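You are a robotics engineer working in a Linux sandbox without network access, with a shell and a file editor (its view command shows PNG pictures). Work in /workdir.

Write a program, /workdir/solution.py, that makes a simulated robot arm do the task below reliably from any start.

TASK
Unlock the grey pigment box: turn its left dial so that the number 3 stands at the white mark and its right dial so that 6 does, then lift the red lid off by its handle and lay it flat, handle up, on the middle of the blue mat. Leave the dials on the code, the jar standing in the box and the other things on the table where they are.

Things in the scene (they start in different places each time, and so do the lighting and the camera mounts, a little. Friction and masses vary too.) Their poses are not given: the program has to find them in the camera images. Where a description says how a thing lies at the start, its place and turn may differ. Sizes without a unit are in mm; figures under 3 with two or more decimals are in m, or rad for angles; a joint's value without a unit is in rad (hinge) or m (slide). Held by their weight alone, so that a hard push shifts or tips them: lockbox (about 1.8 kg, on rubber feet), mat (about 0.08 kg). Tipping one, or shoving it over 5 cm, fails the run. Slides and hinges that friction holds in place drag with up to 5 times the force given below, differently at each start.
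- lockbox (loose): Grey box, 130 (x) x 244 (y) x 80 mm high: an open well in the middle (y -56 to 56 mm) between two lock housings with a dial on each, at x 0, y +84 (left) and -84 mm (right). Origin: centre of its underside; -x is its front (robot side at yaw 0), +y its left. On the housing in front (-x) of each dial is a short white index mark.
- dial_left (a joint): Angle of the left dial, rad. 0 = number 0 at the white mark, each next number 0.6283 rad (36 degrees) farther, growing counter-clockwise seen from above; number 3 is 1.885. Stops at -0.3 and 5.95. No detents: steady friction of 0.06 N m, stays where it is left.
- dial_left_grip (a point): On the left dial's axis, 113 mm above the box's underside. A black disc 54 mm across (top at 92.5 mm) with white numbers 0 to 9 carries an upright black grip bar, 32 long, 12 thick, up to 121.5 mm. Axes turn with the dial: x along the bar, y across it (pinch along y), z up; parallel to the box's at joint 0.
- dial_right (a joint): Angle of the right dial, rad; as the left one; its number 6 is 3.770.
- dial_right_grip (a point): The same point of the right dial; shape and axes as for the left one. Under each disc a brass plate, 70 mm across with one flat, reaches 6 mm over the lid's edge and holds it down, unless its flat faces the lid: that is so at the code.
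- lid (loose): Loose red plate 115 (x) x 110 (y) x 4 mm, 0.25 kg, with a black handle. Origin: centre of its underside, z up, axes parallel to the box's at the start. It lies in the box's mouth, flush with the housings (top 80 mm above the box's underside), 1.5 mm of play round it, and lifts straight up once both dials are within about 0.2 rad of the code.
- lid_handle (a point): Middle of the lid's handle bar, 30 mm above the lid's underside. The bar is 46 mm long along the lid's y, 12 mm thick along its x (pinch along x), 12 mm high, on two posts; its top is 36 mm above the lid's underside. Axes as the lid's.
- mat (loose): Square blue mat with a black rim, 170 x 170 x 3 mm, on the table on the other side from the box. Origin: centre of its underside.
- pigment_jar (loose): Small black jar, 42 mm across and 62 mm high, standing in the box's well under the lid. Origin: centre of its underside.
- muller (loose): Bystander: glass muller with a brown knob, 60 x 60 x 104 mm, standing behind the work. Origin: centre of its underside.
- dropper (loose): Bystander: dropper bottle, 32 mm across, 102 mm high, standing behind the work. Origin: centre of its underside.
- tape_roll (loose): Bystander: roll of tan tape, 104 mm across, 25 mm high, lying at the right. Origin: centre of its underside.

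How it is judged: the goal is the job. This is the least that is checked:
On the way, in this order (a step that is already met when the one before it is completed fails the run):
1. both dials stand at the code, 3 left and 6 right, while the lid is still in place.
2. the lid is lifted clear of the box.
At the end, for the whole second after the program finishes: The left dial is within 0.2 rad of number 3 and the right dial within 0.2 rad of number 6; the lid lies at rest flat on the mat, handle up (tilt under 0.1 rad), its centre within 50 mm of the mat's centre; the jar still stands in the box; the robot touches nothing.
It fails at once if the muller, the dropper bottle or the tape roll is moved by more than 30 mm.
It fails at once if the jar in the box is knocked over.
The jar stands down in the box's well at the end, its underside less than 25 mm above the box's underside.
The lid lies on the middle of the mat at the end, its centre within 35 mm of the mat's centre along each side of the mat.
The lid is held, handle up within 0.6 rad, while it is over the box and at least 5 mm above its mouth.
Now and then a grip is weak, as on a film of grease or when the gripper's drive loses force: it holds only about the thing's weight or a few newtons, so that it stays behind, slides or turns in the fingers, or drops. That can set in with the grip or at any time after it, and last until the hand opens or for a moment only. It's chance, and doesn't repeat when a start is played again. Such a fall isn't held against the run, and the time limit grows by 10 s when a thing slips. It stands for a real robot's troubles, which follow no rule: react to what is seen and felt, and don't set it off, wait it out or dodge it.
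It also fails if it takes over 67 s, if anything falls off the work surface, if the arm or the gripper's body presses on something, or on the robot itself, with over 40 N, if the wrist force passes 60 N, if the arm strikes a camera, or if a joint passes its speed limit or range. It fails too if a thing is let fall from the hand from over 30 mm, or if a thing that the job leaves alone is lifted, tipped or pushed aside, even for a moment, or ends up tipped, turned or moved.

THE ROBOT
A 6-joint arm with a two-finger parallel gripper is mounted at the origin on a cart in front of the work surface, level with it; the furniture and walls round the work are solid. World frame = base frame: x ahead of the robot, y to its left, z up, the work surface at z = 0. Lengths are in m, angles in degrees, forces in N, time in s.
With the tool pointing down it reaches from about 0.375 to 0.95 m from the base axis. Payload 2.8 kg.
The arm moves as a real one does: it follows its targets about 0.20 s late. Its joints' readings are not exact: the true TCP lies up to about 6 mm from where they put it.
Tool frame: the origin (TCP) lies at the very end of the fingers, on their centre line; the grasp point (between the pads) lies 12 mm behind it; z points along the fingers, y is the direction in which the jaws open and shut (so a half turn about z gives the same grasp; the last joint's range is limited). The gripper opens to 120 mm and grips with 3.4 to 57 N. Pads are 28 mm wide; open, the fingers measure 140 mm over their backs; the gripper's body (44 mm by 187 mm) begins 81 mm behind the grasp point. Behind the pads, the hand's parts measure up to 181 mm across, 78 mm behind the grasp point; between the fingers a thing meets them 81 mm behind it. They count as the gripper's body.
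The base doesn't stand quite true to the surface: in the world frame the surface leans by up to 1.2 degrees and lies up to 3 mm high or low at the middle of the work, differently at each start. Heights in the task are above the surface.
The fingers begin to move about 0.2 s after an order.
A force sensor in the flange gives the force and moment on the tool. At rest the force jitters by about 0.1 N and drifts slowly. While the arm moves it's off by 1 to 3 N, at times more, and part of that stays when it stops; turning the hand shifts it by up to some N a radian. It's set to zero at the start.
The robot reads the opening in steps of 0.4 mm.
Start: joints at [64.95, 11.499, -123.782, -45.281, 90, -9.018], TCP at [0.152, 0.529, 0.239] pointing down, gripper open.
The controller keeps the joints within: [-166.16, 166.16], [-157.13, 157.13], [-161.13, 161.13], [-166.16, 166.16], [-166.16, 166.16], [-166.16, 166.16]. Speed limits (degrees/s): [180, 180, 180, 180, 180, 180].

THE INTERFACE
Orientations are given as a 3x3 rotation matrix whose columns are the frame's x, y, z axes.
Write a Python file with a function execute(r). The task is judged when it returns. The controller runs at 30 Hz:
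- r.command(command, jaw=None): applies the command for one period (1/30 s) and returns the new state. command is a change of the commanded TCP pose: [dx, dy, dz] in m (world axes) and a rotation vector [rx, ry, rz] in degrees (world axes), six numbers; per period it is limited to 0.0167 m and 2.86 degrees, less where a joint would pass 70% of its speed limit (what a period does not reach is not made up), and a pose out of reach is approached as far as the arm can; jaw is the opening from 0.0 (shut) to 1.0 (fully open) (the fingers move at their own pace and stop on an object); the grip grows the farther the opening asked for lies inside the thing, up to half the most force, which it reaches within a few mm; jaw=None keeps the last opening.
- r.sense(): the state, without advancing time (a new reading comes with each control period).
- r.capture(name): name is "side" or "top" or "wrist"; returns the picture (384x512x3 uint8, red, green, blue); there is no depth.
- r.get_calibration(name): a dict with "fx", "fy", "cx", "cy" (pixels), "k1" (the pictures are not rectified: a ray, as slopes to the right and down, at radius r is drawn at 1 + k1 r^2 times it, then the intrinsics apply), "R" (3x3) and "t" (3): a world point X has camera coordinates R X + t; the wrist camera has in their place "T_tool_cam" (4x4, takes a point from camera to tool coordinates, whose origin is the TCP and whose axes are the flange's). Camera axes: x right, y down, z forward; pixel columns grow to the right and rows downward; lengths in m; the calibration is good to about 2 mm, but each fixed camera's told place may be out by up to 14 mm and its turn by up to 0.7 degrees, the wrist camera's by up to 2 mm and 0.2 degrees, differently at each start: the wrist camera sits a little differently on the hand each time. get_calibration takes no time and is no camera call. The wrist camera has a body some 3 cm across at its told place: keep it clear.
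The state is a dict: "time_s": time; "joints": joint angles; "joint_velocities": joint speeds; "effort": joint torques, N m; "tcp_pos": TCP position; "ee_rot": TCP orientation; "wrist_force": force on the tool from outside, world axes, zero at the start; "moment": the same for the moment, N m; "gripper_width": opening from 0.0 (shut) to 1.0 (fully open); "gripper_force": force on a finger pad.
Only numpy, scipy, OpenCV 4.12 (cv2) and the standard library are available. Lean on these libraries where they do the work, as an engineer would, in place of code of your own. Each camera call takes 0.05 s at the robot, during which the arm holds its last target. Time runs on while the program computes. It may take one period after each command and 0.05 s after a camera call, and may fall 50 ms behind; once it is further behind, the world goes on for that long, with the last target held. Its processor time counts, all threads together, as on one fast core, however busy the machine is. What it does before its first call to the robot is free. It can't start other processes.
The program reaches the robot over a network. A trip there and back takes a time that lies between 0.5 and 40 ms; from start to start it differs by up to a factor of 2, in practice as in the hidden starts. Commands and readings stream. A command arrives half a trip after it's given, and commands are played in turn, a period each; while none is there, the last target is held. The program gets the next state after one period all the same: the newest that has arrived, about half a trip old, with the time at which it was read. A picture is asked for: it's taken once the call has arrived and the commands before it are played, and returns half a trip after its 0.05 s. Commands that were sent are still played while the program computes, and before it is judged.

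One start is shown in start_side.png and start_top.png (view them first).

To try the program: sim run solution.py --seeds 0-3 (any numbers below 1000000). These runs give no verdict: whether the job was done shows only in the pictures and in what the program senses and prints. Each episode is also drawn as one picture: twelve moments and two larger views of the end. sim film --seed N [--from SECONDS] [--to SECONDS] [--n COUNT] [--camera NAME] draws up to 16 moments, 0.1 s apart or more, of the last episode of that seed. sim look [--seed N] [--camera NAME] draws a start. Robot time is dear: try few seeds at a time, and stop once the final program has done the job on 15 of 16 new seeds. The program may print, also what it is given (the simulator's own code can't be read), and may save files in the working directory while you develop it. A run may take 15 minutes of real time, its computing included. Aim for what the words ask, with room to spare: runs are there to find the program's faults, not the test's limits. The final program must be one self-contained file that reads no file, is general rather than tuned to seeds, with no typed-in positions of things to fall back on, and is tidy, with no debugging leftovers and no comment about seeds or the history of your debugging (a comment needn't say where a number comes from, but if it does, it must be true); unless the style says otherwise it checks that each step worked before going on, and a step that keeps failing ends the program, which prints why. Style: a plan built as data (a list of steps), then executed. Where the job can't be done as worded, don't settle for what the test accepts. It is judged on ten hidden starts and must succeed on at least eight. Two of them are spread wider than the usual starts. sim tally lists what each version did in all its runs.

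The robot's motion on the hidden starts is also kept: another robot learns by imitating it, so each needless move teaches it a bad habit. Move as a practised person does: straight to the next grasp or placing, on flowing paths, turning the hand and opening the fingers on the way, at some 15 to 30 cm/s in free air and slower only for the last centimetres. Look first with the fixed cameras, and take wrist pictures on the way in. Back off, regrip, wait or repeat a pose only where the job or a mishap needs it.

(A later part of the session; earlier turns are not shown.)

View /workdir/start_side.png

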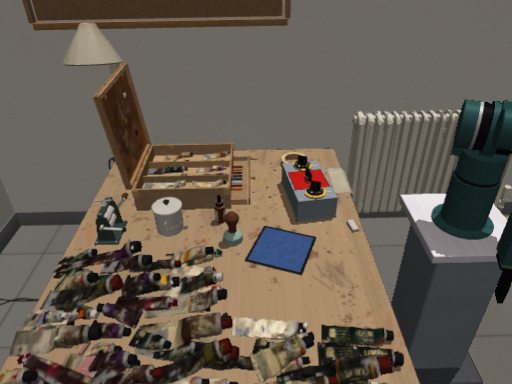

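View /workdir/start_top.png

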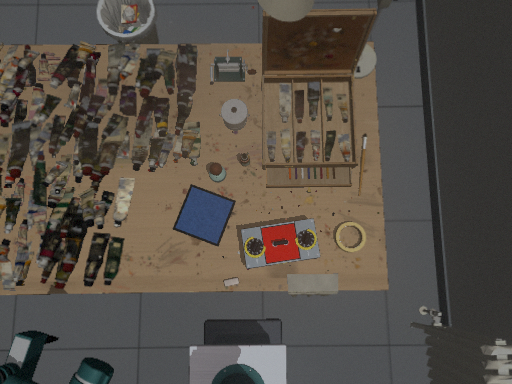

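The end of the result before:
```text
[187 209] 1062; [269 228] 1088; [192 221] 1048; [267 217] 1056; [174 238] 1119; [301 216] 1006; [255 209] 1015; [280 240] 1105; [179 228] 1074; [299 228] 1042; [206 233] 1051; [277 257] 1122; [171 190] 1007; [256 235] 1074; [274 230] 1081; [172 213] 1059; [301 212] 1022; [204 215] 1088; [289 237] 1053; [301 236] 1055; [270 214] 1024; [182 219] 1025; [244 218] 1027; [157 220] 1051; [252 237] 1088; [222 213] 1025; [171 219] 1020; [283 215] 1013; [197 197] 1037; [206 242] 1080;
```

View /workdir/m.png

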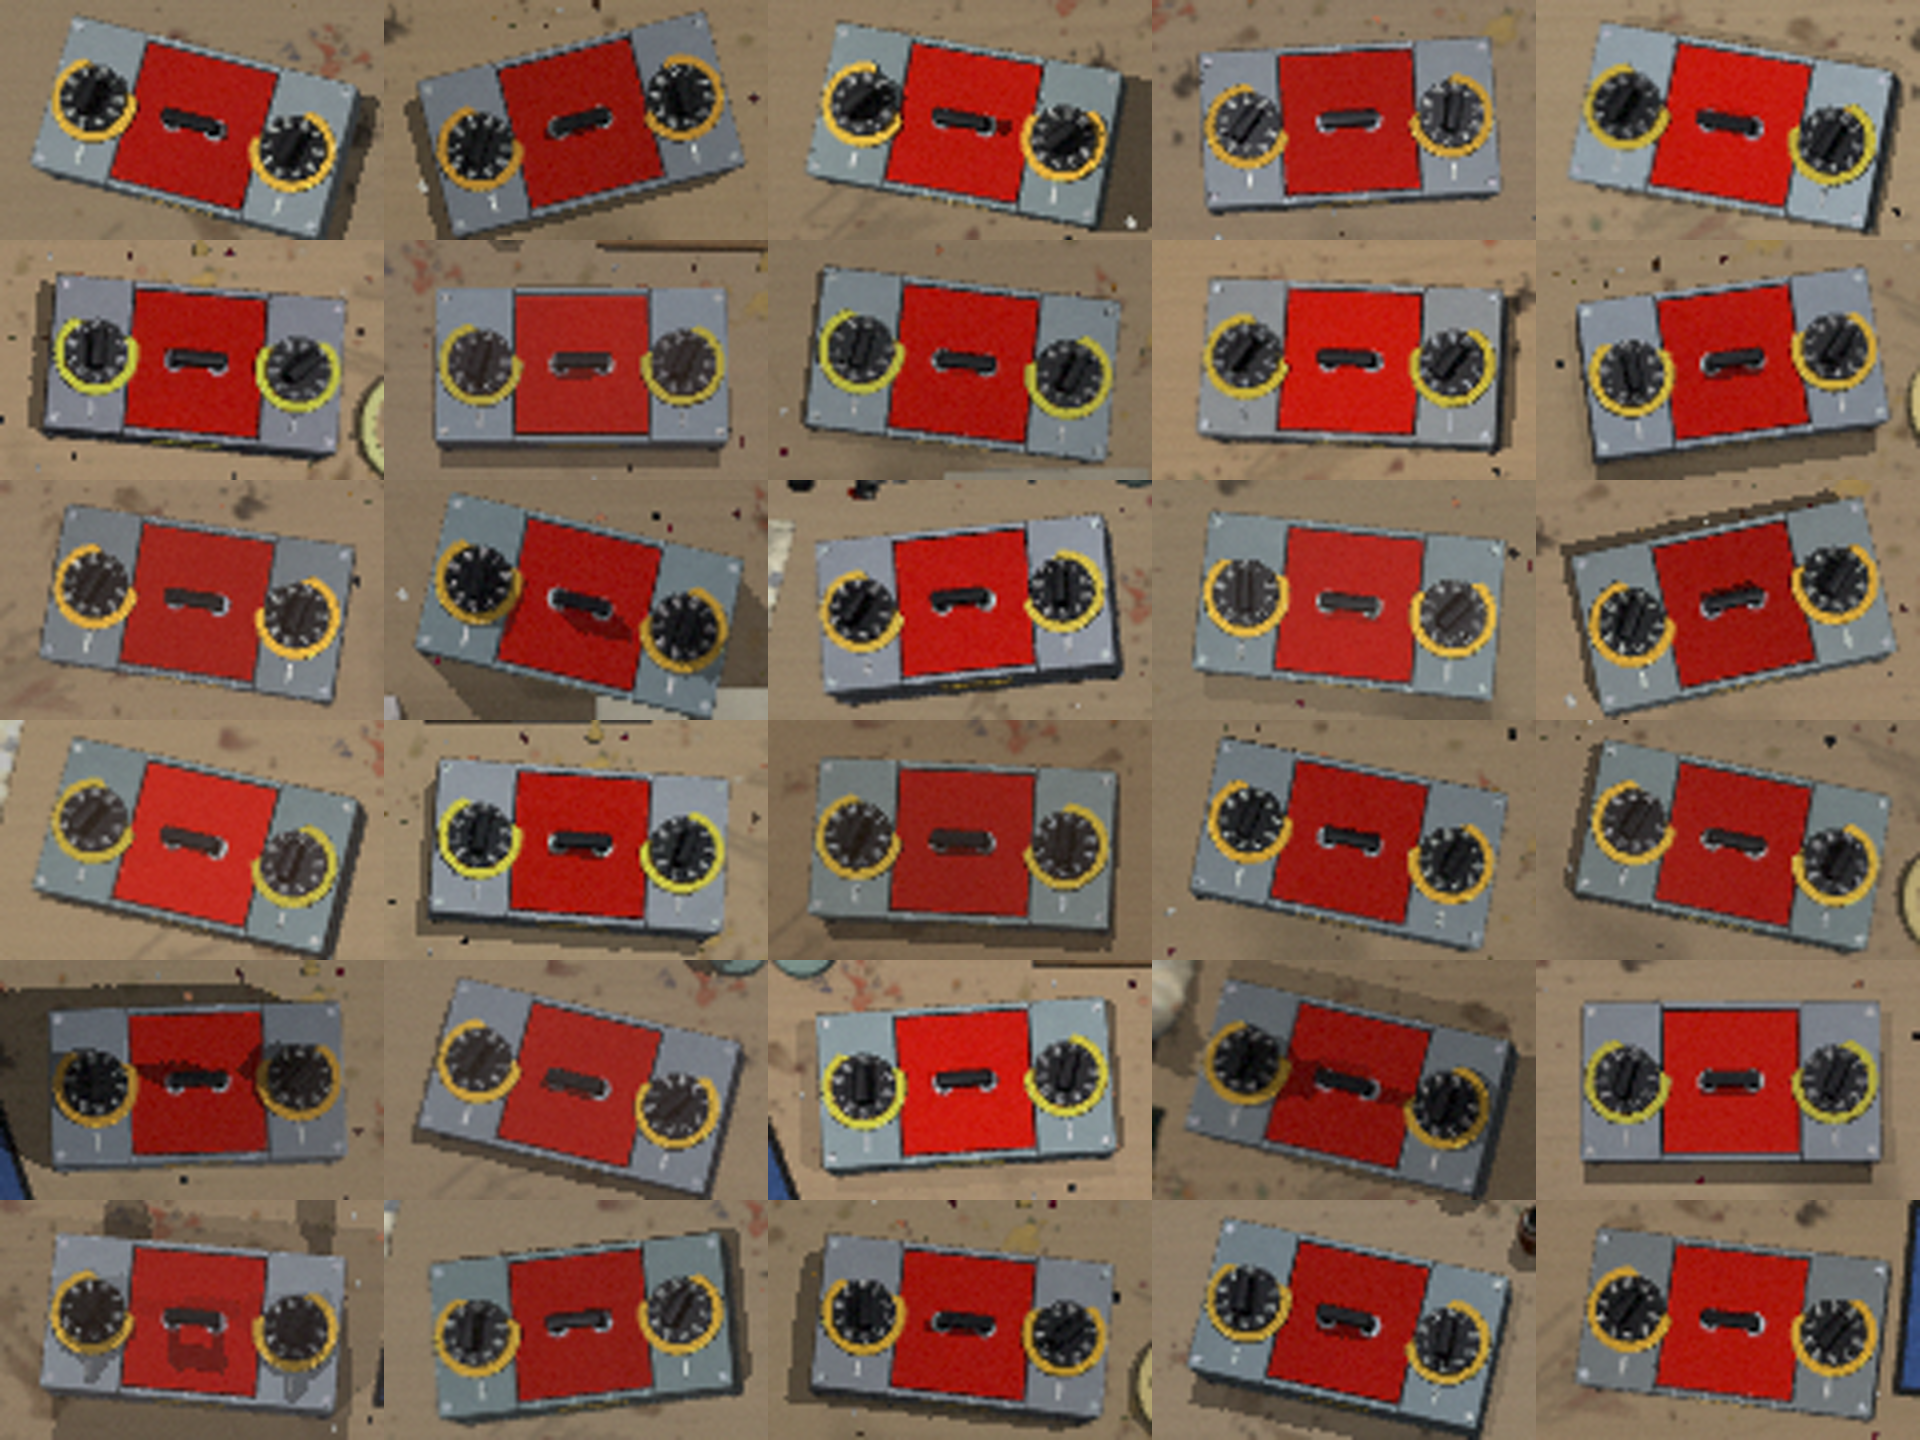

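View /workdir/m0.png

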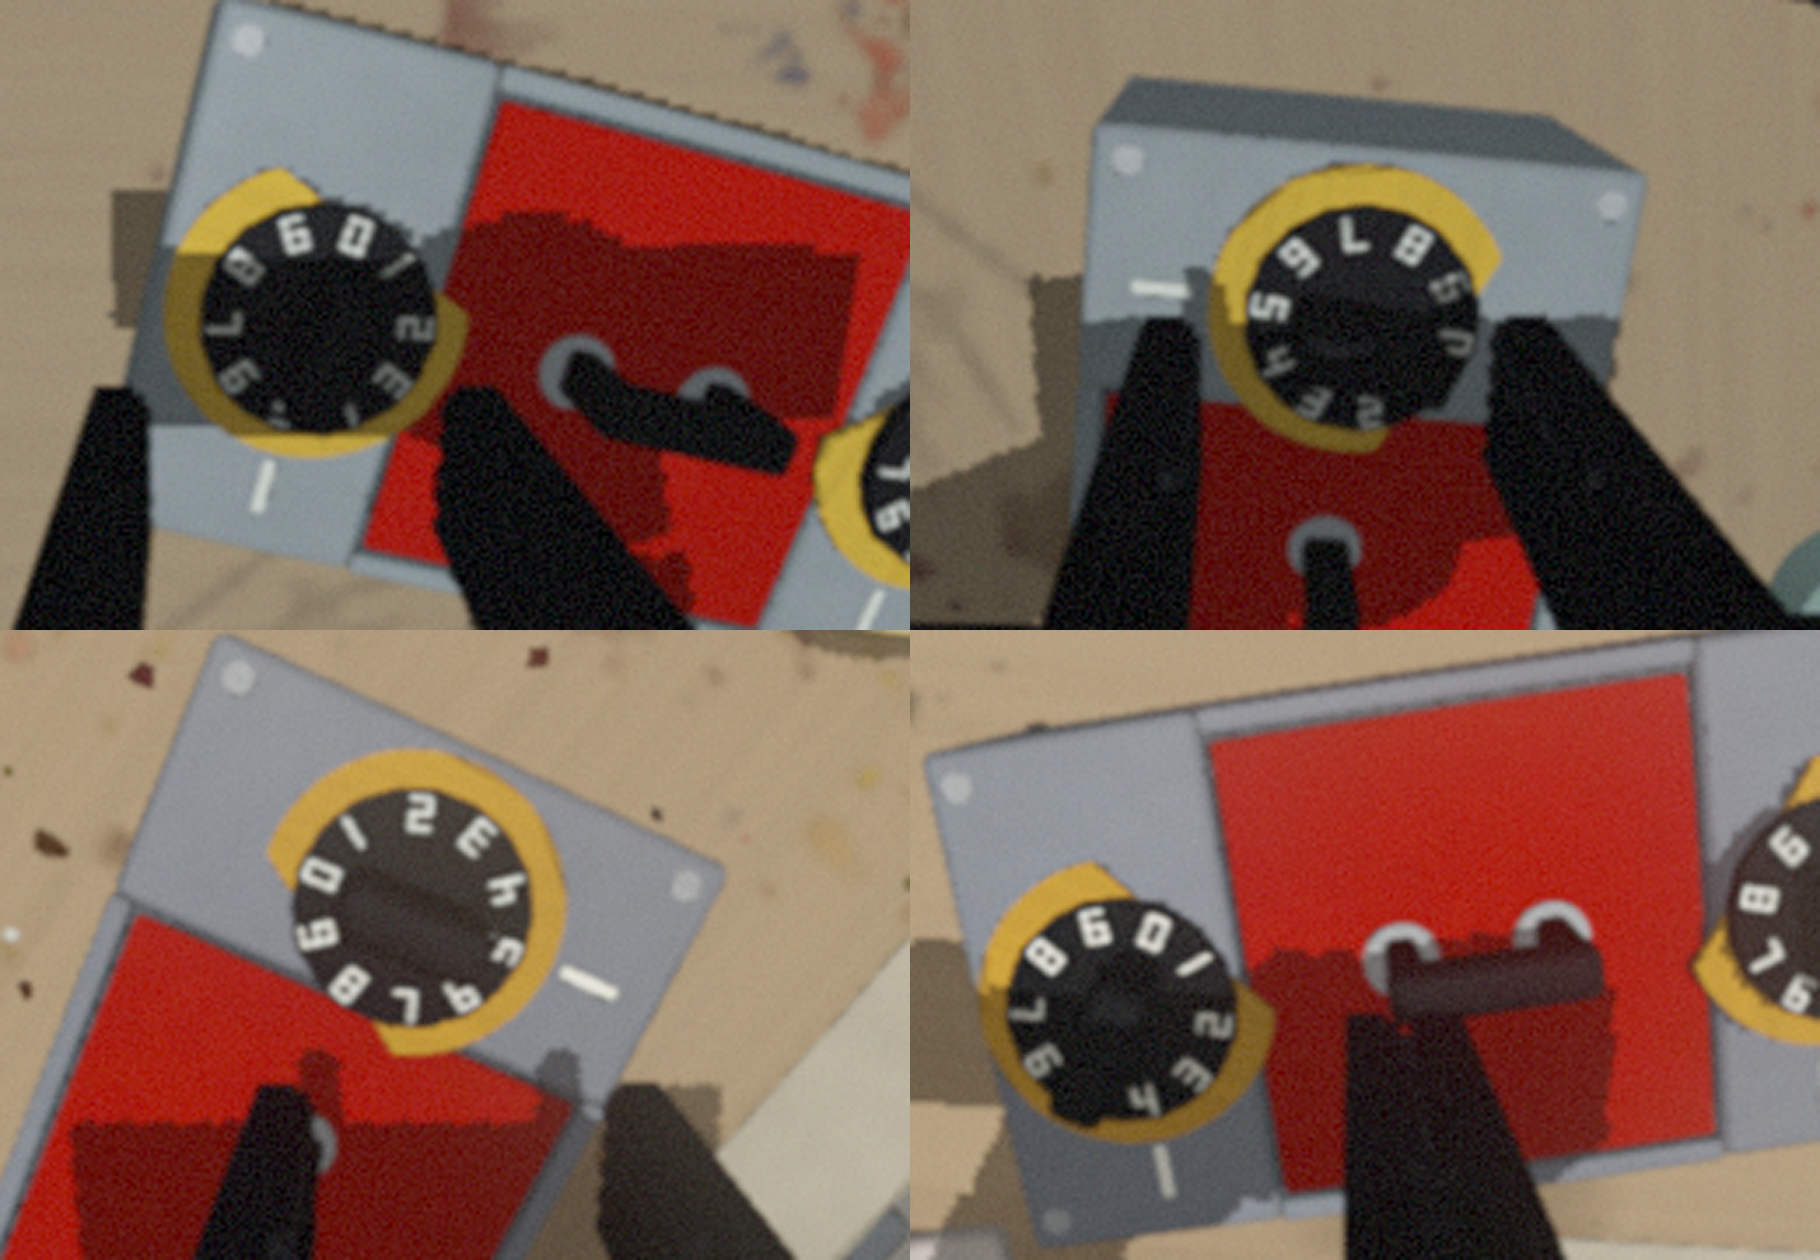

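```bash
cd /workdir; cat > vis.py <<'E'
import cv2
import numpy as np
from scipy.optimize import least_squares
from scipy.spatial.transform import Rotation

# ---------------------------------------------------------------- geometry (m, rad)
BOX_TOP = 0.080
DIAL_Y = {"left": 0.084, "right": -0.084}
DIAL_CODE = {"left": 1.885, "right": 3.770}
DIAL_STOPS = (-0.3, 5.95)
DISC_R, DISC_TOP = 0.027, 0.0925
PLATE_R, PLATE_BOTTOM, PLATE_TOP = 0.035, 0.081, 0.085
FLAT_HALF_ANGLE = 0.78
LID_HALF, LID_THICK = np.array([0.0575, 0.055]), 0.004
MAT_BLUE_HALF, MAT_THICK = np.array([0.078, 0.078]), 0.003


def wrap(angle, period=2 * np.pi):
    return (angle + period / 2) % period - period / 2


def rotation(pose):
    """A pose is [x, y, z, yaw, tilt about world x, tilt about world y]."""
    c, s = np.cos(pose[3]), np.sin(pose[3])
    tilt = cv2.Rodrigues(np.array([pose[4], pose[5], 0.0]))[0]
    return tilt @ np.array([[c, -s, 0], [s, c, 0], [0, 0, 1]])


def to_world(pose, points):
    return np.asarray(points, float) @ rotation(pose).T + pose[:3]


class View:
    """A picture with the camera that took it."""

    def __init__(self, image, calibration, state=None):
        self.image = image.astype(np.float32)
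        c = calibration
        self.focal, self.centre, self.k1 = np.array([c["fx"], c["fy"]]), np.array([c["cx"], c["cy"]]), c["k1"]
        if state is None:
            self.R = np.asarray(c["R"])
            self.eye = -self.R.T @ c["t"]
        else:
            mount = np.asarray(c["T_tool_cam"])
            self.R = (state["ee_rot"] @ mount[:3, :3]).T
            self.eye = state["tcp_pos"] + state["ee_rot"] @ mount[:3, 3]

    def project(self, points):
        p = (points - self.eye) @ self.R.T
        slope = p[..., :2] / np.maximum(p[..., 2:], 1e-3)
        r2 = np.minimum((slope ** 2).sum(-1, keepdims=True), 3.0)
        return slope * (1 + self.k1 * r2) * self.focal + self.centre

    def slopes(self, pixels):
        K = np.array([[self.focal[0], 0, self.centre[0]], [0, self.focal[1], self.centre[1]], [0, 0, 1]])
        pixels = np.asarray(pixels, float).reshape(-1, 1, 2)
        return cv2.undistortPoints(pixels, K, np.array([self.k1, 0, 0, 0]))[:, 0]

    def on_plane(self, pixels, z):
        slopes = self.slopes(pixels)
        rays = np.c_[slopes, np.ones(len(slopes))] @ self.R
        return self.eye + rays * (z - self.eye[2]) / rays[:, 2:]

    def sample(self, points):
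        """Colours at a 2-D array of world points; black outside the picture."""
        return cv2.remap(self.image, self.project(points).astype(np.float32), None, cv2.INTER_LINEAR)

    def pixel_size(self, point):
        return np.linalg.norm(point - self.eye) / self.focal[0]


# Each colour gives a strength, linear in the light so that a blurred edge stays
# in place, and a yes/no that holds in sun and shadow alike.
def red(c):
    r, g, b = c[..., 0], c[..., 1], c[..., 2]
    return r - 1.37 * g + 0.4 * b, (r > 2.0 * g + 8) & (r > 2.0 * b + 8)


def brass(c):
    r, g, b = c[..., 0], c[..., 1], c[..., 2]
    return g - b, (g > 1.55 * b + 6) & (g > 0.55 * r)


def blue(c):
    r, g, b = c[..., 0], c[..., 1], c[..., 2]
    return b - r, (b > 1.5 * r + 6) & (b > 1.2 * g)


def rectangle_outline(half, z, colour, count=24):
    along = np.linspace(-0.92, 0.92, count)
    points, normals = [], []
    for nx, ny in ((1, 0), (-1, 0), (0, 1), (0, -1)):
        points.append(np.c_[(nx + along * ny) * half[0], (ny + along * nx) * half[1], np.full(count, z)])
        normals.append(np.tile([nx, ny, 0.0], (count, 1)))
    return np.vstack(points), np.vstack(normals), colour


def ring_outline(view, box, side, count=48):
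    """Outer and inner edge of a dial's brass ring; a cylinder's outline is its foot on the side facing the camera."""
    a = np.arange(count) * 2 * np.pi / count
    out = np.c_[np.cos(a), np.sin(a), np.zeros(count)]
    axis = np.array([0, DIAL_Y[side], 0])
    to_eye = (view.eye - box[:3]) @ rotation(box) - axis
    outer, inner = axis + PLATE_R * out, axis + DISC_R * out
    outer[:, 2] = np.where(out @ to_eye > PLATE_R, PLATE_BOTTOM, PLATE_TOP)
    inner[:, 2] = np.where(out @ to_eye > DISC_R, PLATE_TOP, DISC_TOP)
    return np.vstack([outer, inner]), np.vstack([out, -out]), brass


def find_edges(view, pose, outline, reach):
    """Search along each outline normal for the place where the colour ends."""
    points, normals, colour = outline
    step = 0.5 * view.pixel_size(to_world(pose, points.mean(0)))
    n = int(reach / step) + 5
    offsets = np.arange(-n, n + 1) * step
    strength, inside = colour(view.sample(to_world(pose, points[:, None] + offsets[:, None] * normals[:, None])))
    fall = strength[:, 3:-5] - strength[:, 5:-3]
    ends = inside[:, 1:-7] & ~inside[:, 8:]
    best = np.argmax(fall[:, 1:-1] * ends[:, 1:-1], axis=1) + 1
    rows = np.arange(len(points))
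    before, peak, after = (fall[rows, best + k] for k in (-1, 0, 1))
    found = ends[rows, best] & (peak > 6) & (peak >= before) & (peak >= after)
    shift = offsets[best + 4] + step * 0.5 * (before - after) / np.minimum(before - 2 * peak + after, -1e-3)
    edge = to_world(pose, points + shift[:, None] * normals)
    pixels = view.project(edge)
    along = view.project(edge + 0.001 * np.cross([0, 0, 1], normals) @ rotation(pose).T) - pixels
    across = along[:, ::-1] * [1, -1] / np.linalg.norm(along, axis=1, keepdims=True)
    found &= np.all((pixels > 3) & (pixels < np.array(view.image.shape[1::-1]) - 4), axis=1)
    return points[found], pixels[found], across[found]


def fit_pose(view, guess, outlines, spread, reaches):
    """Fit outlines(pose) to the picture. Returns the pose and the share of the outline that matches."""
    pose = np.array(guess, float)
    for reach in reaches:
        parts = outlines(pose)
        points, pixels, across = (np.vstack(x) for x in zip(*(find_edges(view, pose, o, reach) for o in parts)))
        if len(points) < 15:
            return np.array(guess, float), 0.0

        def misfit(p):
            return ((view.project(to_world(p, points)) - pixels) * across).sum(1)

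        def residuals(p):
            e = misfit(p) / scale
            return np.r_[np.sign(e) * np.sqrt(np.log1p(e ** 2)), (p - guess) / spread]

        scale = max(0.5, 0.25 * reach / view.pixel_size(pose[:3]))
        pose = least_squares(residuals, pose, method="lm", x_scale=[1, 1, 1, 10, 10, 10], ftol=1e-3, max_nfev=40).x
    return pose, np.sum(np.abs(misfit(pose)) < 1.0) / sum(len(o[0]) for o in parts)


def box_outlines(view, with_lid):
    lid = [rectangle_outline(LID_HALF, BOX_TOP, red)] if with_lid else []
    return lambda pose: lid + [ring_outline(view, pose, side) for side in DIAL_Y]


def read_dial(view, box, side):
    """The dial's angle, or None if it is hidden: roughly from the plate's flat, finely from the ten numbers."""
    a = np.arange(180) * 2 * np.pi / 180

    def ring(radii, z):
        r = np.asarray(radii)[:, None]
        return view.sample(to_world(box, np.stack([r * np.cos(a), DIAL_Y[side] + r * np.sin(a), z + 0 * r * a], -1)))

    colours = ring([0.031, 0.032, 0.033], PLATE_TOP)
    is_brass = brass(colours)[1].any(0)
    is_bare = ~is_brass & (colours.max(2).max(0) > 50)
    flat = np.abs(wrap(a[:, None] - a)) < FLAT_HALF_ANGLE - 0.1
    agreement = np.where(flat, 1.0, -1.0) @ (is_bare.astype(float) - is_brass)
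    numbers = np.log(ring(np.linspace(0.018, 0.025, 8), DISC_TOP).min(2) + 30).mean(0)
    fine = np.angle(np.sum(numbers * np.exp(10j * a))) / 10
    candidates = fine + np.arange(10) * 2 * np.pi / 10
    flat_bearing = candidates - DIAL_CODE[side] - np.sign(DIAL_Y[side]) * np.pi / 2
    scores = np.interp(flat_bearing, a, agreement, period=2 * np.pi)
    second, first = np.argsort(scores)[-2:]
    angle = DIAL_STOPS[0] + (candidates[first] - DIAL_STOPS[0]) % (2 * np.pi)
    best=a[agreement>=agreement.max()]; rough=np.angle(np.exp(1j*best).sum())+ DIAL_CODE[side] + np.sign(DIAL_Y[side]) * np.pi / 2
    return angle, wrap(rough-angle), scores[first], scores[first] - scores[second], is_bare.sum()


def find_patch(view, colour, z, half):
    """Level pose of the patch of a colour that is most like a rectangle of this size at height z, or None."""
    mask = cv2.morphologyEx(colour(view.image)[1].astype(np.uint8), cv2.MORPH_OPEN, np.ones((3, 3), np.uint8))
    best, least = None, 0.6
    for contour in cv2.findContours(mask, cv2.RETR_EXTERNAL, cv2.CHAIN_APPROX_SIMPLE)[0]:
        if cv2.contourArea(contour) < 200:
            continue
        outline = view.on_plane(contour, z)[:, :2].astype(np.float32)
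        centre, size, angle = cv2.minAreaRect(outline)
        error = np.abs(np.array(size) / (2 * half.mean()) - 1).sum() + 1 - cv2.contourArea(outline) / (size[0] * size[1])
        if error < least:
            best, least = np.array([*centre, z, wrap(np.radians(angle), np.pi / 2), 0, 0]), error
    return best
E
cat > t1.py <<'E'
from vis import *
import pickle,time
np.set_printoptions(precision=2,suppress=True,linewidth=200)
U=np.array([1e3]*3+[57.3]*3)
for f in ['d/p1_1552.pk','d/p1_1178.pk']:
    cal,top,side,shots,log=pickle.load(open(f,'rb'))
    v=View(top,cal['top']); b=find_patch(v,red,.08,LID_HALF); b[2]=0; m=find_patch(v,blue,.003,MAT_BLUE_HALF)
    b,q=fit_pose(v,b,box_outlines(v,True),np.array([.02,.02,.003,.1,.005,.005]),[.006,.004])
    print('top',b*U,q,m*U,[np.array(read_dial(v,b,s)) for s in DIAL_Y])
    for im,s0,s1 in shots:
        v=View(im,cal['wrist'],s0); t=time.time()
        g=b.copy(); 
        b2,q=fit_pose(v,g,box_outlines(v,True),np.array([.03,.03,.01,.05,.012,.012]),[.03,.012,.005,.002])
        print(b2*U,round(q,2),round(time.time()-t,3),to_world(b2,[0,.084,.11])*1e3,to_world(b2,[0,-.084,.11])*1e3,[np.array(read_dial(v,b2,s)) for s in DIAL_Y])
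E
python3 t1.py
```

```text
top [593.76 155.18   3.1  -14.43   0.19   0.01] 0.7951388888888888 [ 517.22 -118.3     3.     -2.61    0.      0.  ] [array([  3.04,   0.03, 164.  ,  52.67,  47.  ]), array([  2.93,  -0.03, 164.  ,  52.62,  47.  ])]
[578.52 150.76   1.38 -13.66  -0.07   0.65] 0.66 0.019 [599.6  232.51 111.05] [559.92  69.26 111.69] [array([  3.05,   0.01, 170.  ,  60.98,  44.  ]), array([  2.9 ,  -0.04, 136.  ,  55.68,  45.  ])]
[579.12 149.7    1.18 -13.57   0.05   0.54] 0.58 0.02 [599.87 231.25 111.07] [560.44  67.94 111.29] [array([  3.05,  -0.01, 168.  ,  58.89,  45.  ]), array([  2.91,  -0.03, 139.  ,  58.15,  44.  ])]
[579.32 150.19   2.15 -13.57   0.26   0.41] 0.54 0.02 [599.81 231.34 112.38] [560.38  68.03 111.91] [array([  3.04,  -0.  , 168.  ,  59.64,  45.  ]), array([  2.91,  -0.01, 135.  ,  62.48,  46.  ])]
[588.   148.12 -20.64  -9.39   3.62   0.39] 0.2 0.022 [602.47 223.89  94.27] [575.03  58.47  84.  ] [array([  2.97,  -0.08, 115.68,  15.36,  31.  ]), array([   5.46,    0.99, -102.  ,    0.  ,  180.  ])]
[578.89 153.34   2.81 -14.13   0.46   0.23] 0.38 0.019 [599.84 233.92 113.38] [558.84  71.01 112.24] [array([  5.62,   0.32, -64.  ,   0.  , 148.  ]), array([  2.92,  -0.04, 140.  ,  57.74,  44.  ])]
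[578.44 150.85   2.88 -13.55   0.21   0.81] 0.56 0.02 [599.68 232.12 112.88] [560.32  68.79 112.85] [array([  3.04,  -0.  , 168.  ,  59.56,  45.  ]), array([  2.92,  -0.02, 147.  ,  57.78,  47.  ])]
top [ 490.71 -117.91   -5.85   12.81    0.02    0.02] 0.8194444444444444 [626.63 193.43   3.   -16.49   0.     0.  ] [array([  2.59,  -0.01, 164.  ,  55.06,  47.  ]), array([  3.19,   0.01, 166.  ,  57.11,  46.  ])]
[ 494.12 -136.68   -0.91   12.88   -0.1     0.79] 0.76 0.02 [476.92 -54.59 109.19] [ 514.37 -218.37  108.97] [array([  2.6,  -0. , 166. ,  57.5,  46. ]), array([  3.18,  -0.03, 170.  ,  59.08,  44.  ])]
[ 493.66 -137.76   -0.48   13.06   -0.31    1.14] 0.67 0.019 [476.87 -55.35 109.44] [ 514.83 -219.    109.55] [array([  2.6 ,  -0.  , 166.  ,  57.63,  46.  ]), array([  3.19,  -0.03, 128.  ,  58.6 ,  65.  ])]
[ 493.68 -137.03    0.33   13.12    0.11    1.24] 0.49 0.021 [477.   -55.44 110.88] [ 515.13 -219.05  109.74] [array([  2.59,   0.01, 134.  ,  37.35,  51.  ]), array([  3.2 ,  -0.02, 101.  ,  57.42,  48.  ])]
[ 485.22 -156.4   -35.45   12.16    0.26   -0.78] 0.09 0.021 [466.03 -74.79  74.68] [ 501.41 -239.02   74.4 ] [array([ 3.52,  0.09, 67.  , 16.09, 66.  ]), array([  4.03,  -0.63, -68.  ,   0.  , 146.  ])]
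[ 494.54 -134.27   -0.84   12.73    0.35    1.46] 0.53 0.02 [478.85 -53.01 110.1 ] [ 515.85 -216.87  108.15] [array([  5.39,  -0.16, -37.  ,   0.  , 124.  ]), array([  3.19,  -0.03, 166.  ,  54.42,  46.  ])]
[ 493.9  -136.37    0.37   12.94   -0.07    0.88] 0.64 0.021 [476.79 -54.38 110.55] [ 514.4  -218.11  110.16] [array([  2.6 ,   0.  , 161.  ,  61.93,  44.  ]), array([  3.19,  -0.03, 146.  ,  58.86,  56.  ])]
```

```bash
cd /workdir; cat > t2.py <<'E'
import vis
from vis import *
import pickle,time
np.set_printoptions(precision=2,suppress=True,linewidth=200)
U=np.array([1e3]*3+[57.3]*3)
D=[];ims=[]
for f in ['d/p1_1552.pk','d/p1_1178.pk']:
    cal,top,side,shots,log=pickle.load(open(f,'rb'))
    v=View(top,cal['top']); b=find_patch(v,red,.08,LID_HALF); b[2]=0
    print(cal['wrist']['T_tool_cam'][:3,3]*1e3)
    for i,(im,s0,s1) in enumerate(shots):
        v=View(im,cal['wrist'],s0)
        if i==0: b,q=fit_pose(v,b,box_outlines(v,True),np.array([.03,.03,.01,.05,.012,.012]),[.03,.012,.005,.002])
        b2,q=fit_pose(v,b,box_outlines(v,True),np.array([.01,.01,.005,.03,.004,.004]),[.008,.004,.002])
        print(b2*U,round(q,2),to_world(b2,[0,.084,.11])*1e3,to_world(b2,[0,-.084,.11])*1e3)
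        E=[find_edges(v,b2,o,.002) for o in box_outlines(v,True)(b2)]
        D.append((v,b2,E))
        big=cv2.resize(im[...,::-1],None,fx=3,fy=3,interpolation=cv2.INTER_CUBIC)
        for P,px,ac in E:
            for p,m in zip(px,v.project(to_world(b2,P))):
                cv2.circle(big,tuple(np.round(p*3+1).astype(int)),2,(0,255,0),-1);cv2.circle(big,tuple(np.round(m*3+1).astype(int)),1,(255,0,0),-1)
        ims.append(big[250:900,400:1400])
        # finger tip
        w=s0['gripper_width']*.06
        g=im.max(2).astype(float)
cv2.imwrite('m.png',np.vstack([np.hstack([ims[2],ims[3]]),np.hstack([ims[10],ims[11]])]))
def res(x):
    out=[]
    for k,(v,b,E) in enumerate(D):
        p=b+x[7+6*k:13+6*k]
        out.append(x[7+6*k+3:13+6*k]/.01)
        for j,(P,px,ac) in enumerate(E):
            P=P.copy()
            if j==0:
                P[:,0]*=1+x[0]/.0575;P[:,1]*=1+x[1]/.055
            else:
                c=np.array([0,.084 if j==1 else -.084]); d=P[:,:2]-c; r=np.linalg.norm(d,axis=1)
                P[:,:2]=c+d*(1+np.where(r>.03,x[2],x[3])/r)[:,None]
                z=P[:,2].copy(); P[:,2]+=np.isclose(z,PLATE_BOTTOM)*x[4]+np.isclose(z,PLATE_TOP)*np.where(r>.03,x[5],x[6])
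            out.append(((v.project(to_world(p,P))-px)*ac).sum(1))
    return np.concatenate(out)
s=least_squares(res,np.zeros(7+6*len(D)),loss='cauchy',f_scale=.4,x_scale=1e-3)
print(s.x[:7]*1e3,np.median(abs(res(s.x*0))),np.median(abs(s.fun)))
for k,(v,b,E) in enumerate(D):
    b2=b+s.x[7+6*k:13+6*k];print(b2*U,to_world(b2,[0,.084,.11])*1e3,to_world(b2,[0,-.084,.11])*1e3)
E
python3 t2.py
```

View /workdir/m.png

```text
[  75.44  -14.96 -163.94]
[578.49 150.67   1.37 -13.64  -0.12   0.67] 0.65 [599.59 232.52 110.96] [559.97  69.26 111.76]
[578.94 149.56   1.16 -13.56  -0.04   0.66] 0.59 [599.9  231.3  110.87] [560.51  67.98 111.43]
[579.05 149.97   1.99 -13.55   0.15   0.56] 0.53 [599.81 231.35 112.  ] [560.46  68.02 111.96]
[581.83 147.13  -0.48 -13.48   0.02   0.68] 0.24 [602.71 228.78 109.31] [563.55  65.41 109.71]
[578.72 152.88   2.85 -14.     0.12   0.39] 0.38 [599.78 234.16 112.88] [559.14  71.14 112.81]
[578.53 150.72   2.84 -13.48   0.07   0.75] 0.56 [599.55 232.28 112.67] [560.39  68.91 113.  ]
[  75.44  -14.96 -163.94]
[ 493.96 -136.74   -0.95   12.88   -0.13    0.9 ] 0.76 [476.96 -54.6  109.14] [ 514.42 -218.37  108.93]
[ 493.79 -137.62   -0.39   13.05   -0.22    1.06] 0.67 [476.85 -55.37 109.62] [ 514.79 -219.03  109.55]
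[ 493.78 -137.14    0.29   13.17    0.03    1.15] 0.49 [476.86 -55.4  110.69] [ 515.12 -218.99  109.84]
[ 492.97 -141.43   -3.28   12.58   -0.11    1.01] 0.2 [476.62 -59.23 106.86] [ 513.19 -223.2   106.54]
[ 494.87 -134.6    -0.65   12.78    0.12    1.2 ] 0.53 [478.6  -52.92 109.89] [ 515.76 -216.75  108.75]
[ 493.84 -136.46    0.3    12.94   -0.12    0.92] 0.64 [476.8  -54.37 110.42] [ 514.41 -218.11  110.15]
[ 0.13  0.01 -0.17 -0.51  1.82  1.69  3.45] 0.32633163110286756 0.17576868108918992
[578.57 150.8    1.15 -13.69   0.01   0.61] [599.62 232.4  110.94] [559.85  69.17 111.34]
[579.42 150.13   1.39 -13.68   0.21   0.37] [600.   231.34 111.56] [560.27  68.11 111.22]
[579.65 150.44   2.25 -13.68   0.29   0.21] [599.92 231.5  112.59] [560.2   68.26 111.9 ]
[581.35 149.81   1.61 -13.58   0.79   0.7 ] [602.43 229.95 112.47] [562.98  66.66 110.71]
[578.77 153.51   2.65 -13.88   0.68   0.26] [599.41 233.74 113.52] [559.12  70.66 111.76]
[578.37 150.94   2.27 -13.66   0.25   0.81] [599.76 232.09 112.33] [560.09  68.85 112.19]
[ 494.03 -136.53   -1.08   12.88   -0.02    0.84] [476.93 -54.61 109.16] [ 514.36 -218.39  108.66]
[ 493.82 -137.37   -0.41   12.92   -0.17    1.12] [477.19 -55.17 109.69] [ 514.74 -218.92  109.44]
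[ 493.88 -136.95    0.37   12.92   -0.02    1.15] [477.3  -55.03 110.69] [ 514.87 -218.77  110.  ]
[ 493.16 -139.57   -0.53   13.02   -0.2     1.52] [477.17 -57.34 109.64] [ 515.   -221.02  109.21]
[ 494.65 -134.68   -0.58   12.8     0.23    1.4 ] [478.74 -53.21 110.17] [ 515.95 -217.03  108.6 ]
[ 493.8  -136.46   -0.11   12.93   -0.12    0.97] [476.87 -54.36 110.03] [ 514.45 -218.11  109.72]
```

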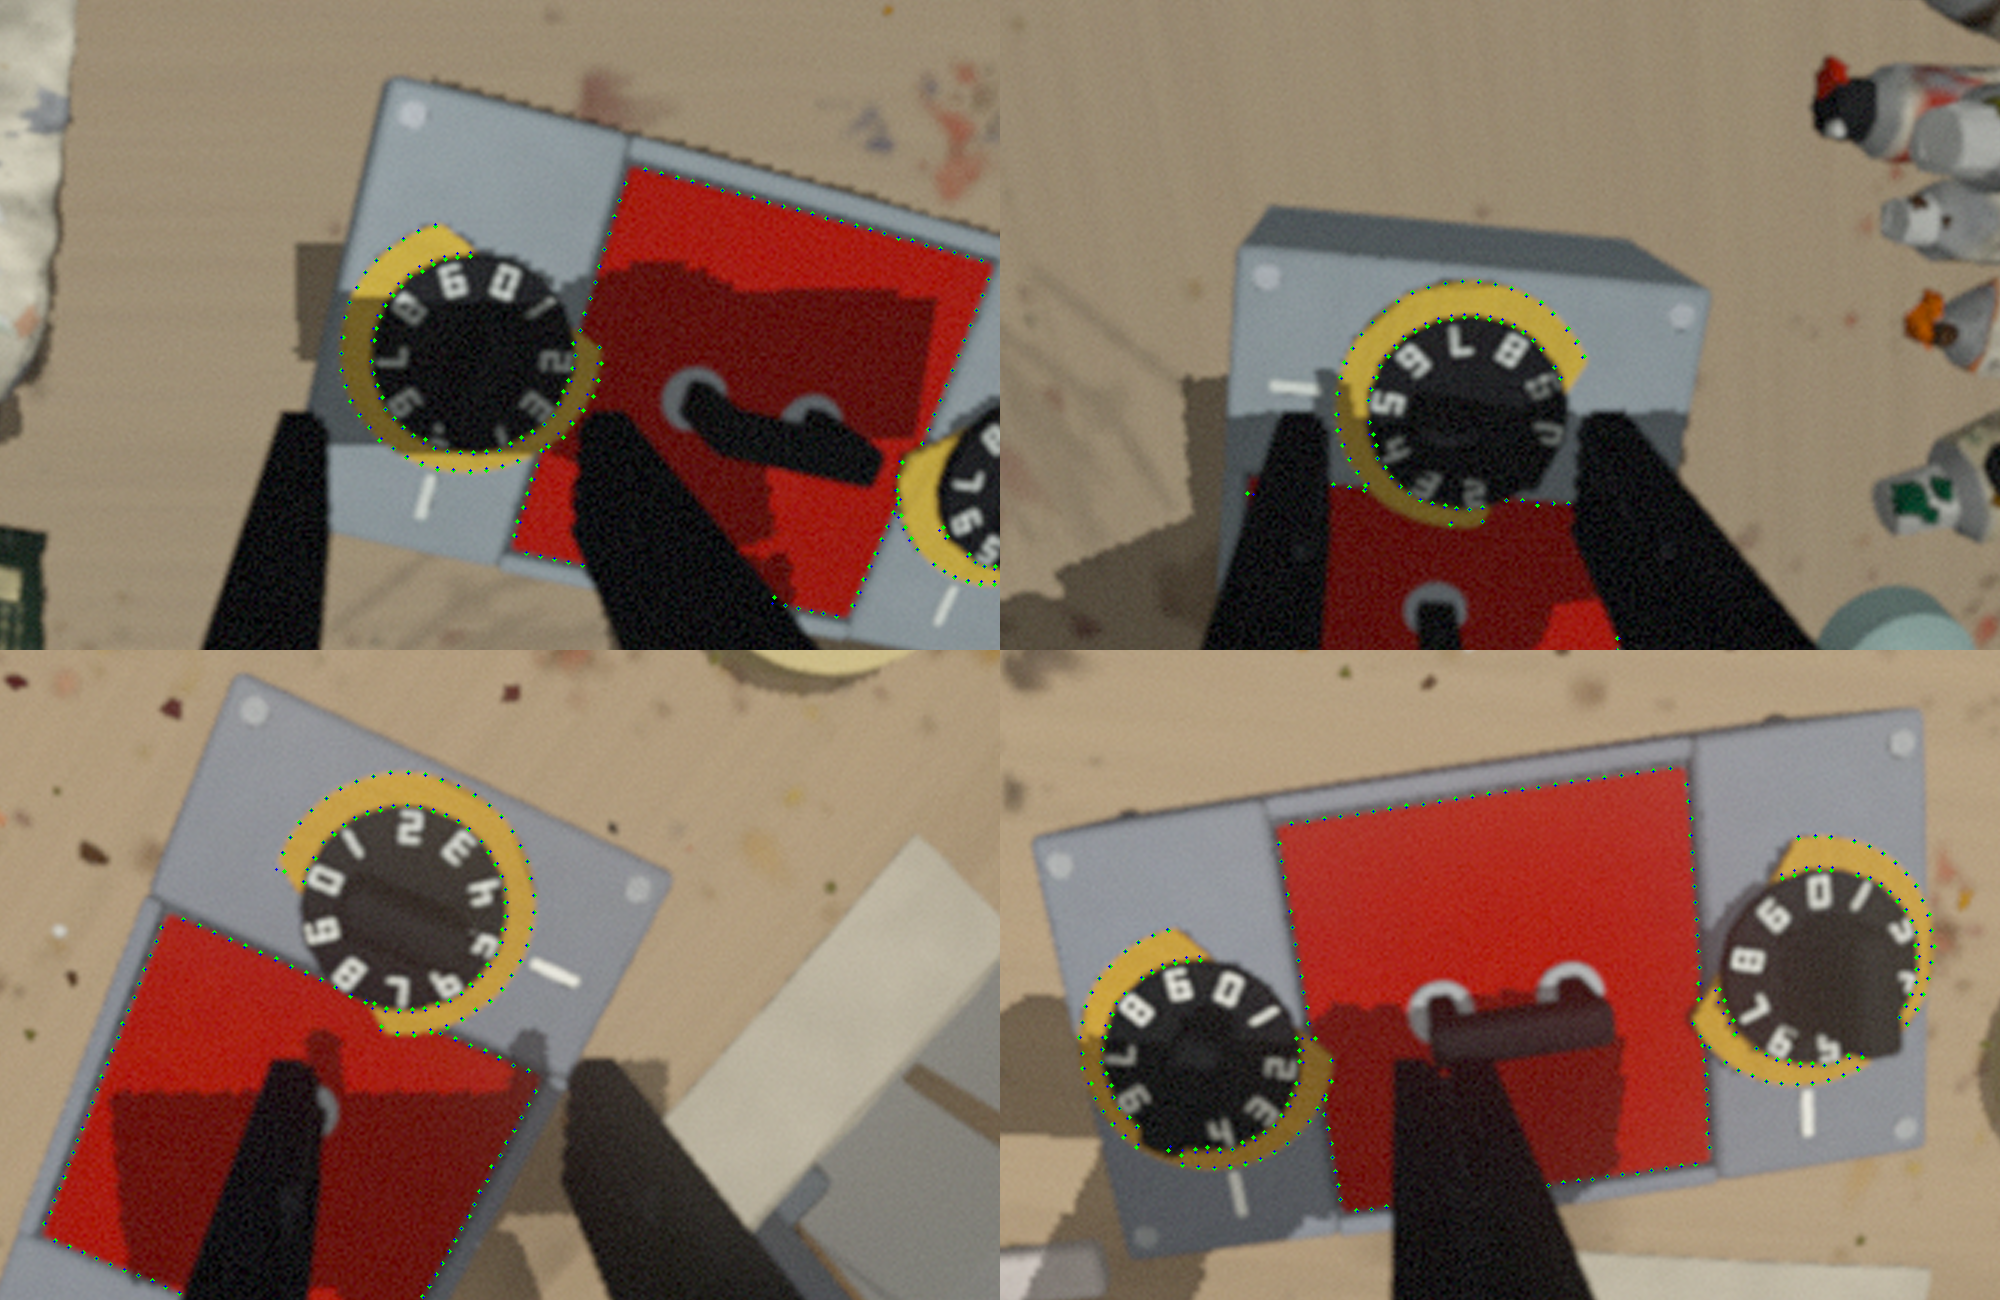

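```bash
cd /workdir; for s in $(seq 0 39); do sim look --seed $s --camera wrist; done > looksw.txt; python3 -c "
import cv2,numpy as np,pickle
for f in ['d/p1_1552.pk','d/p1_1178.pk']: print(pickle.load(open(f,'rb'))[0]['wrist'])
fs=[l.split()[-1] for l in open('looksw.txt')]
C=[]
for f in fs[:12]:
  im=cv2.imread(f)
  C.append(cv2.resize(np.hstack([im[205:275,135:195],im[205:275,375:435]]),None,fx=4,fy=4,interpolation=cv2.INTER_CUBIC))
cv2.imwrite('m.png',np.vstack([np.hstack(C[i:i+4]) for i in range(0,12,4)]))
"
```

View /workdir/m.png

```text
{'fx': 298.6154871046121, 'fy': 298.6154871046121, 'cx': 257.0422578242306, 'cy': 190.53313867801754, 'k1': -0.07689504623501306, 'T_tool_cam': array([[ 1.41125233e-04, -9.63264160e-01, -2.68555653e-01,
         7.54369465e-02],
       [ 9.99999889e-01,  1.49973693e-05,  4.71704049e-04,
        -1.49599954e-02],
       [-4.50347976e-04, -2.68555690e-01,  9.63264055e-01,
        -1.63940521e-01],
       [ 0.00000000e+00,  0.00000000e+00,  0.00000000e+00,
         1.00000000e+00]])}
{'fx': 298.6154871046121, 'fy': 298.6154871046121, 'cx': 257.0422578242306, 'cy': 190.53313867801754, 'k1': -0.07689504623501306, 'T_tool_cam': array([[ 1.41125233e-04, -9.63264160e-01, -2.68555653e-01,
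         7.54366859e-02],
       [ 9.99999889e-01,  1.49973693e-05,  4.71704049e-04,
        -1.49574486e-02],
       [-4.50347976e-04, -2.68555690e-01,  9.63264055e-01,
        -1.63940484e-01],
       [ 0.00000000e+00,  0.00000000e+00,  0.00000000e+00,
         1.00000000e+00]])}
```

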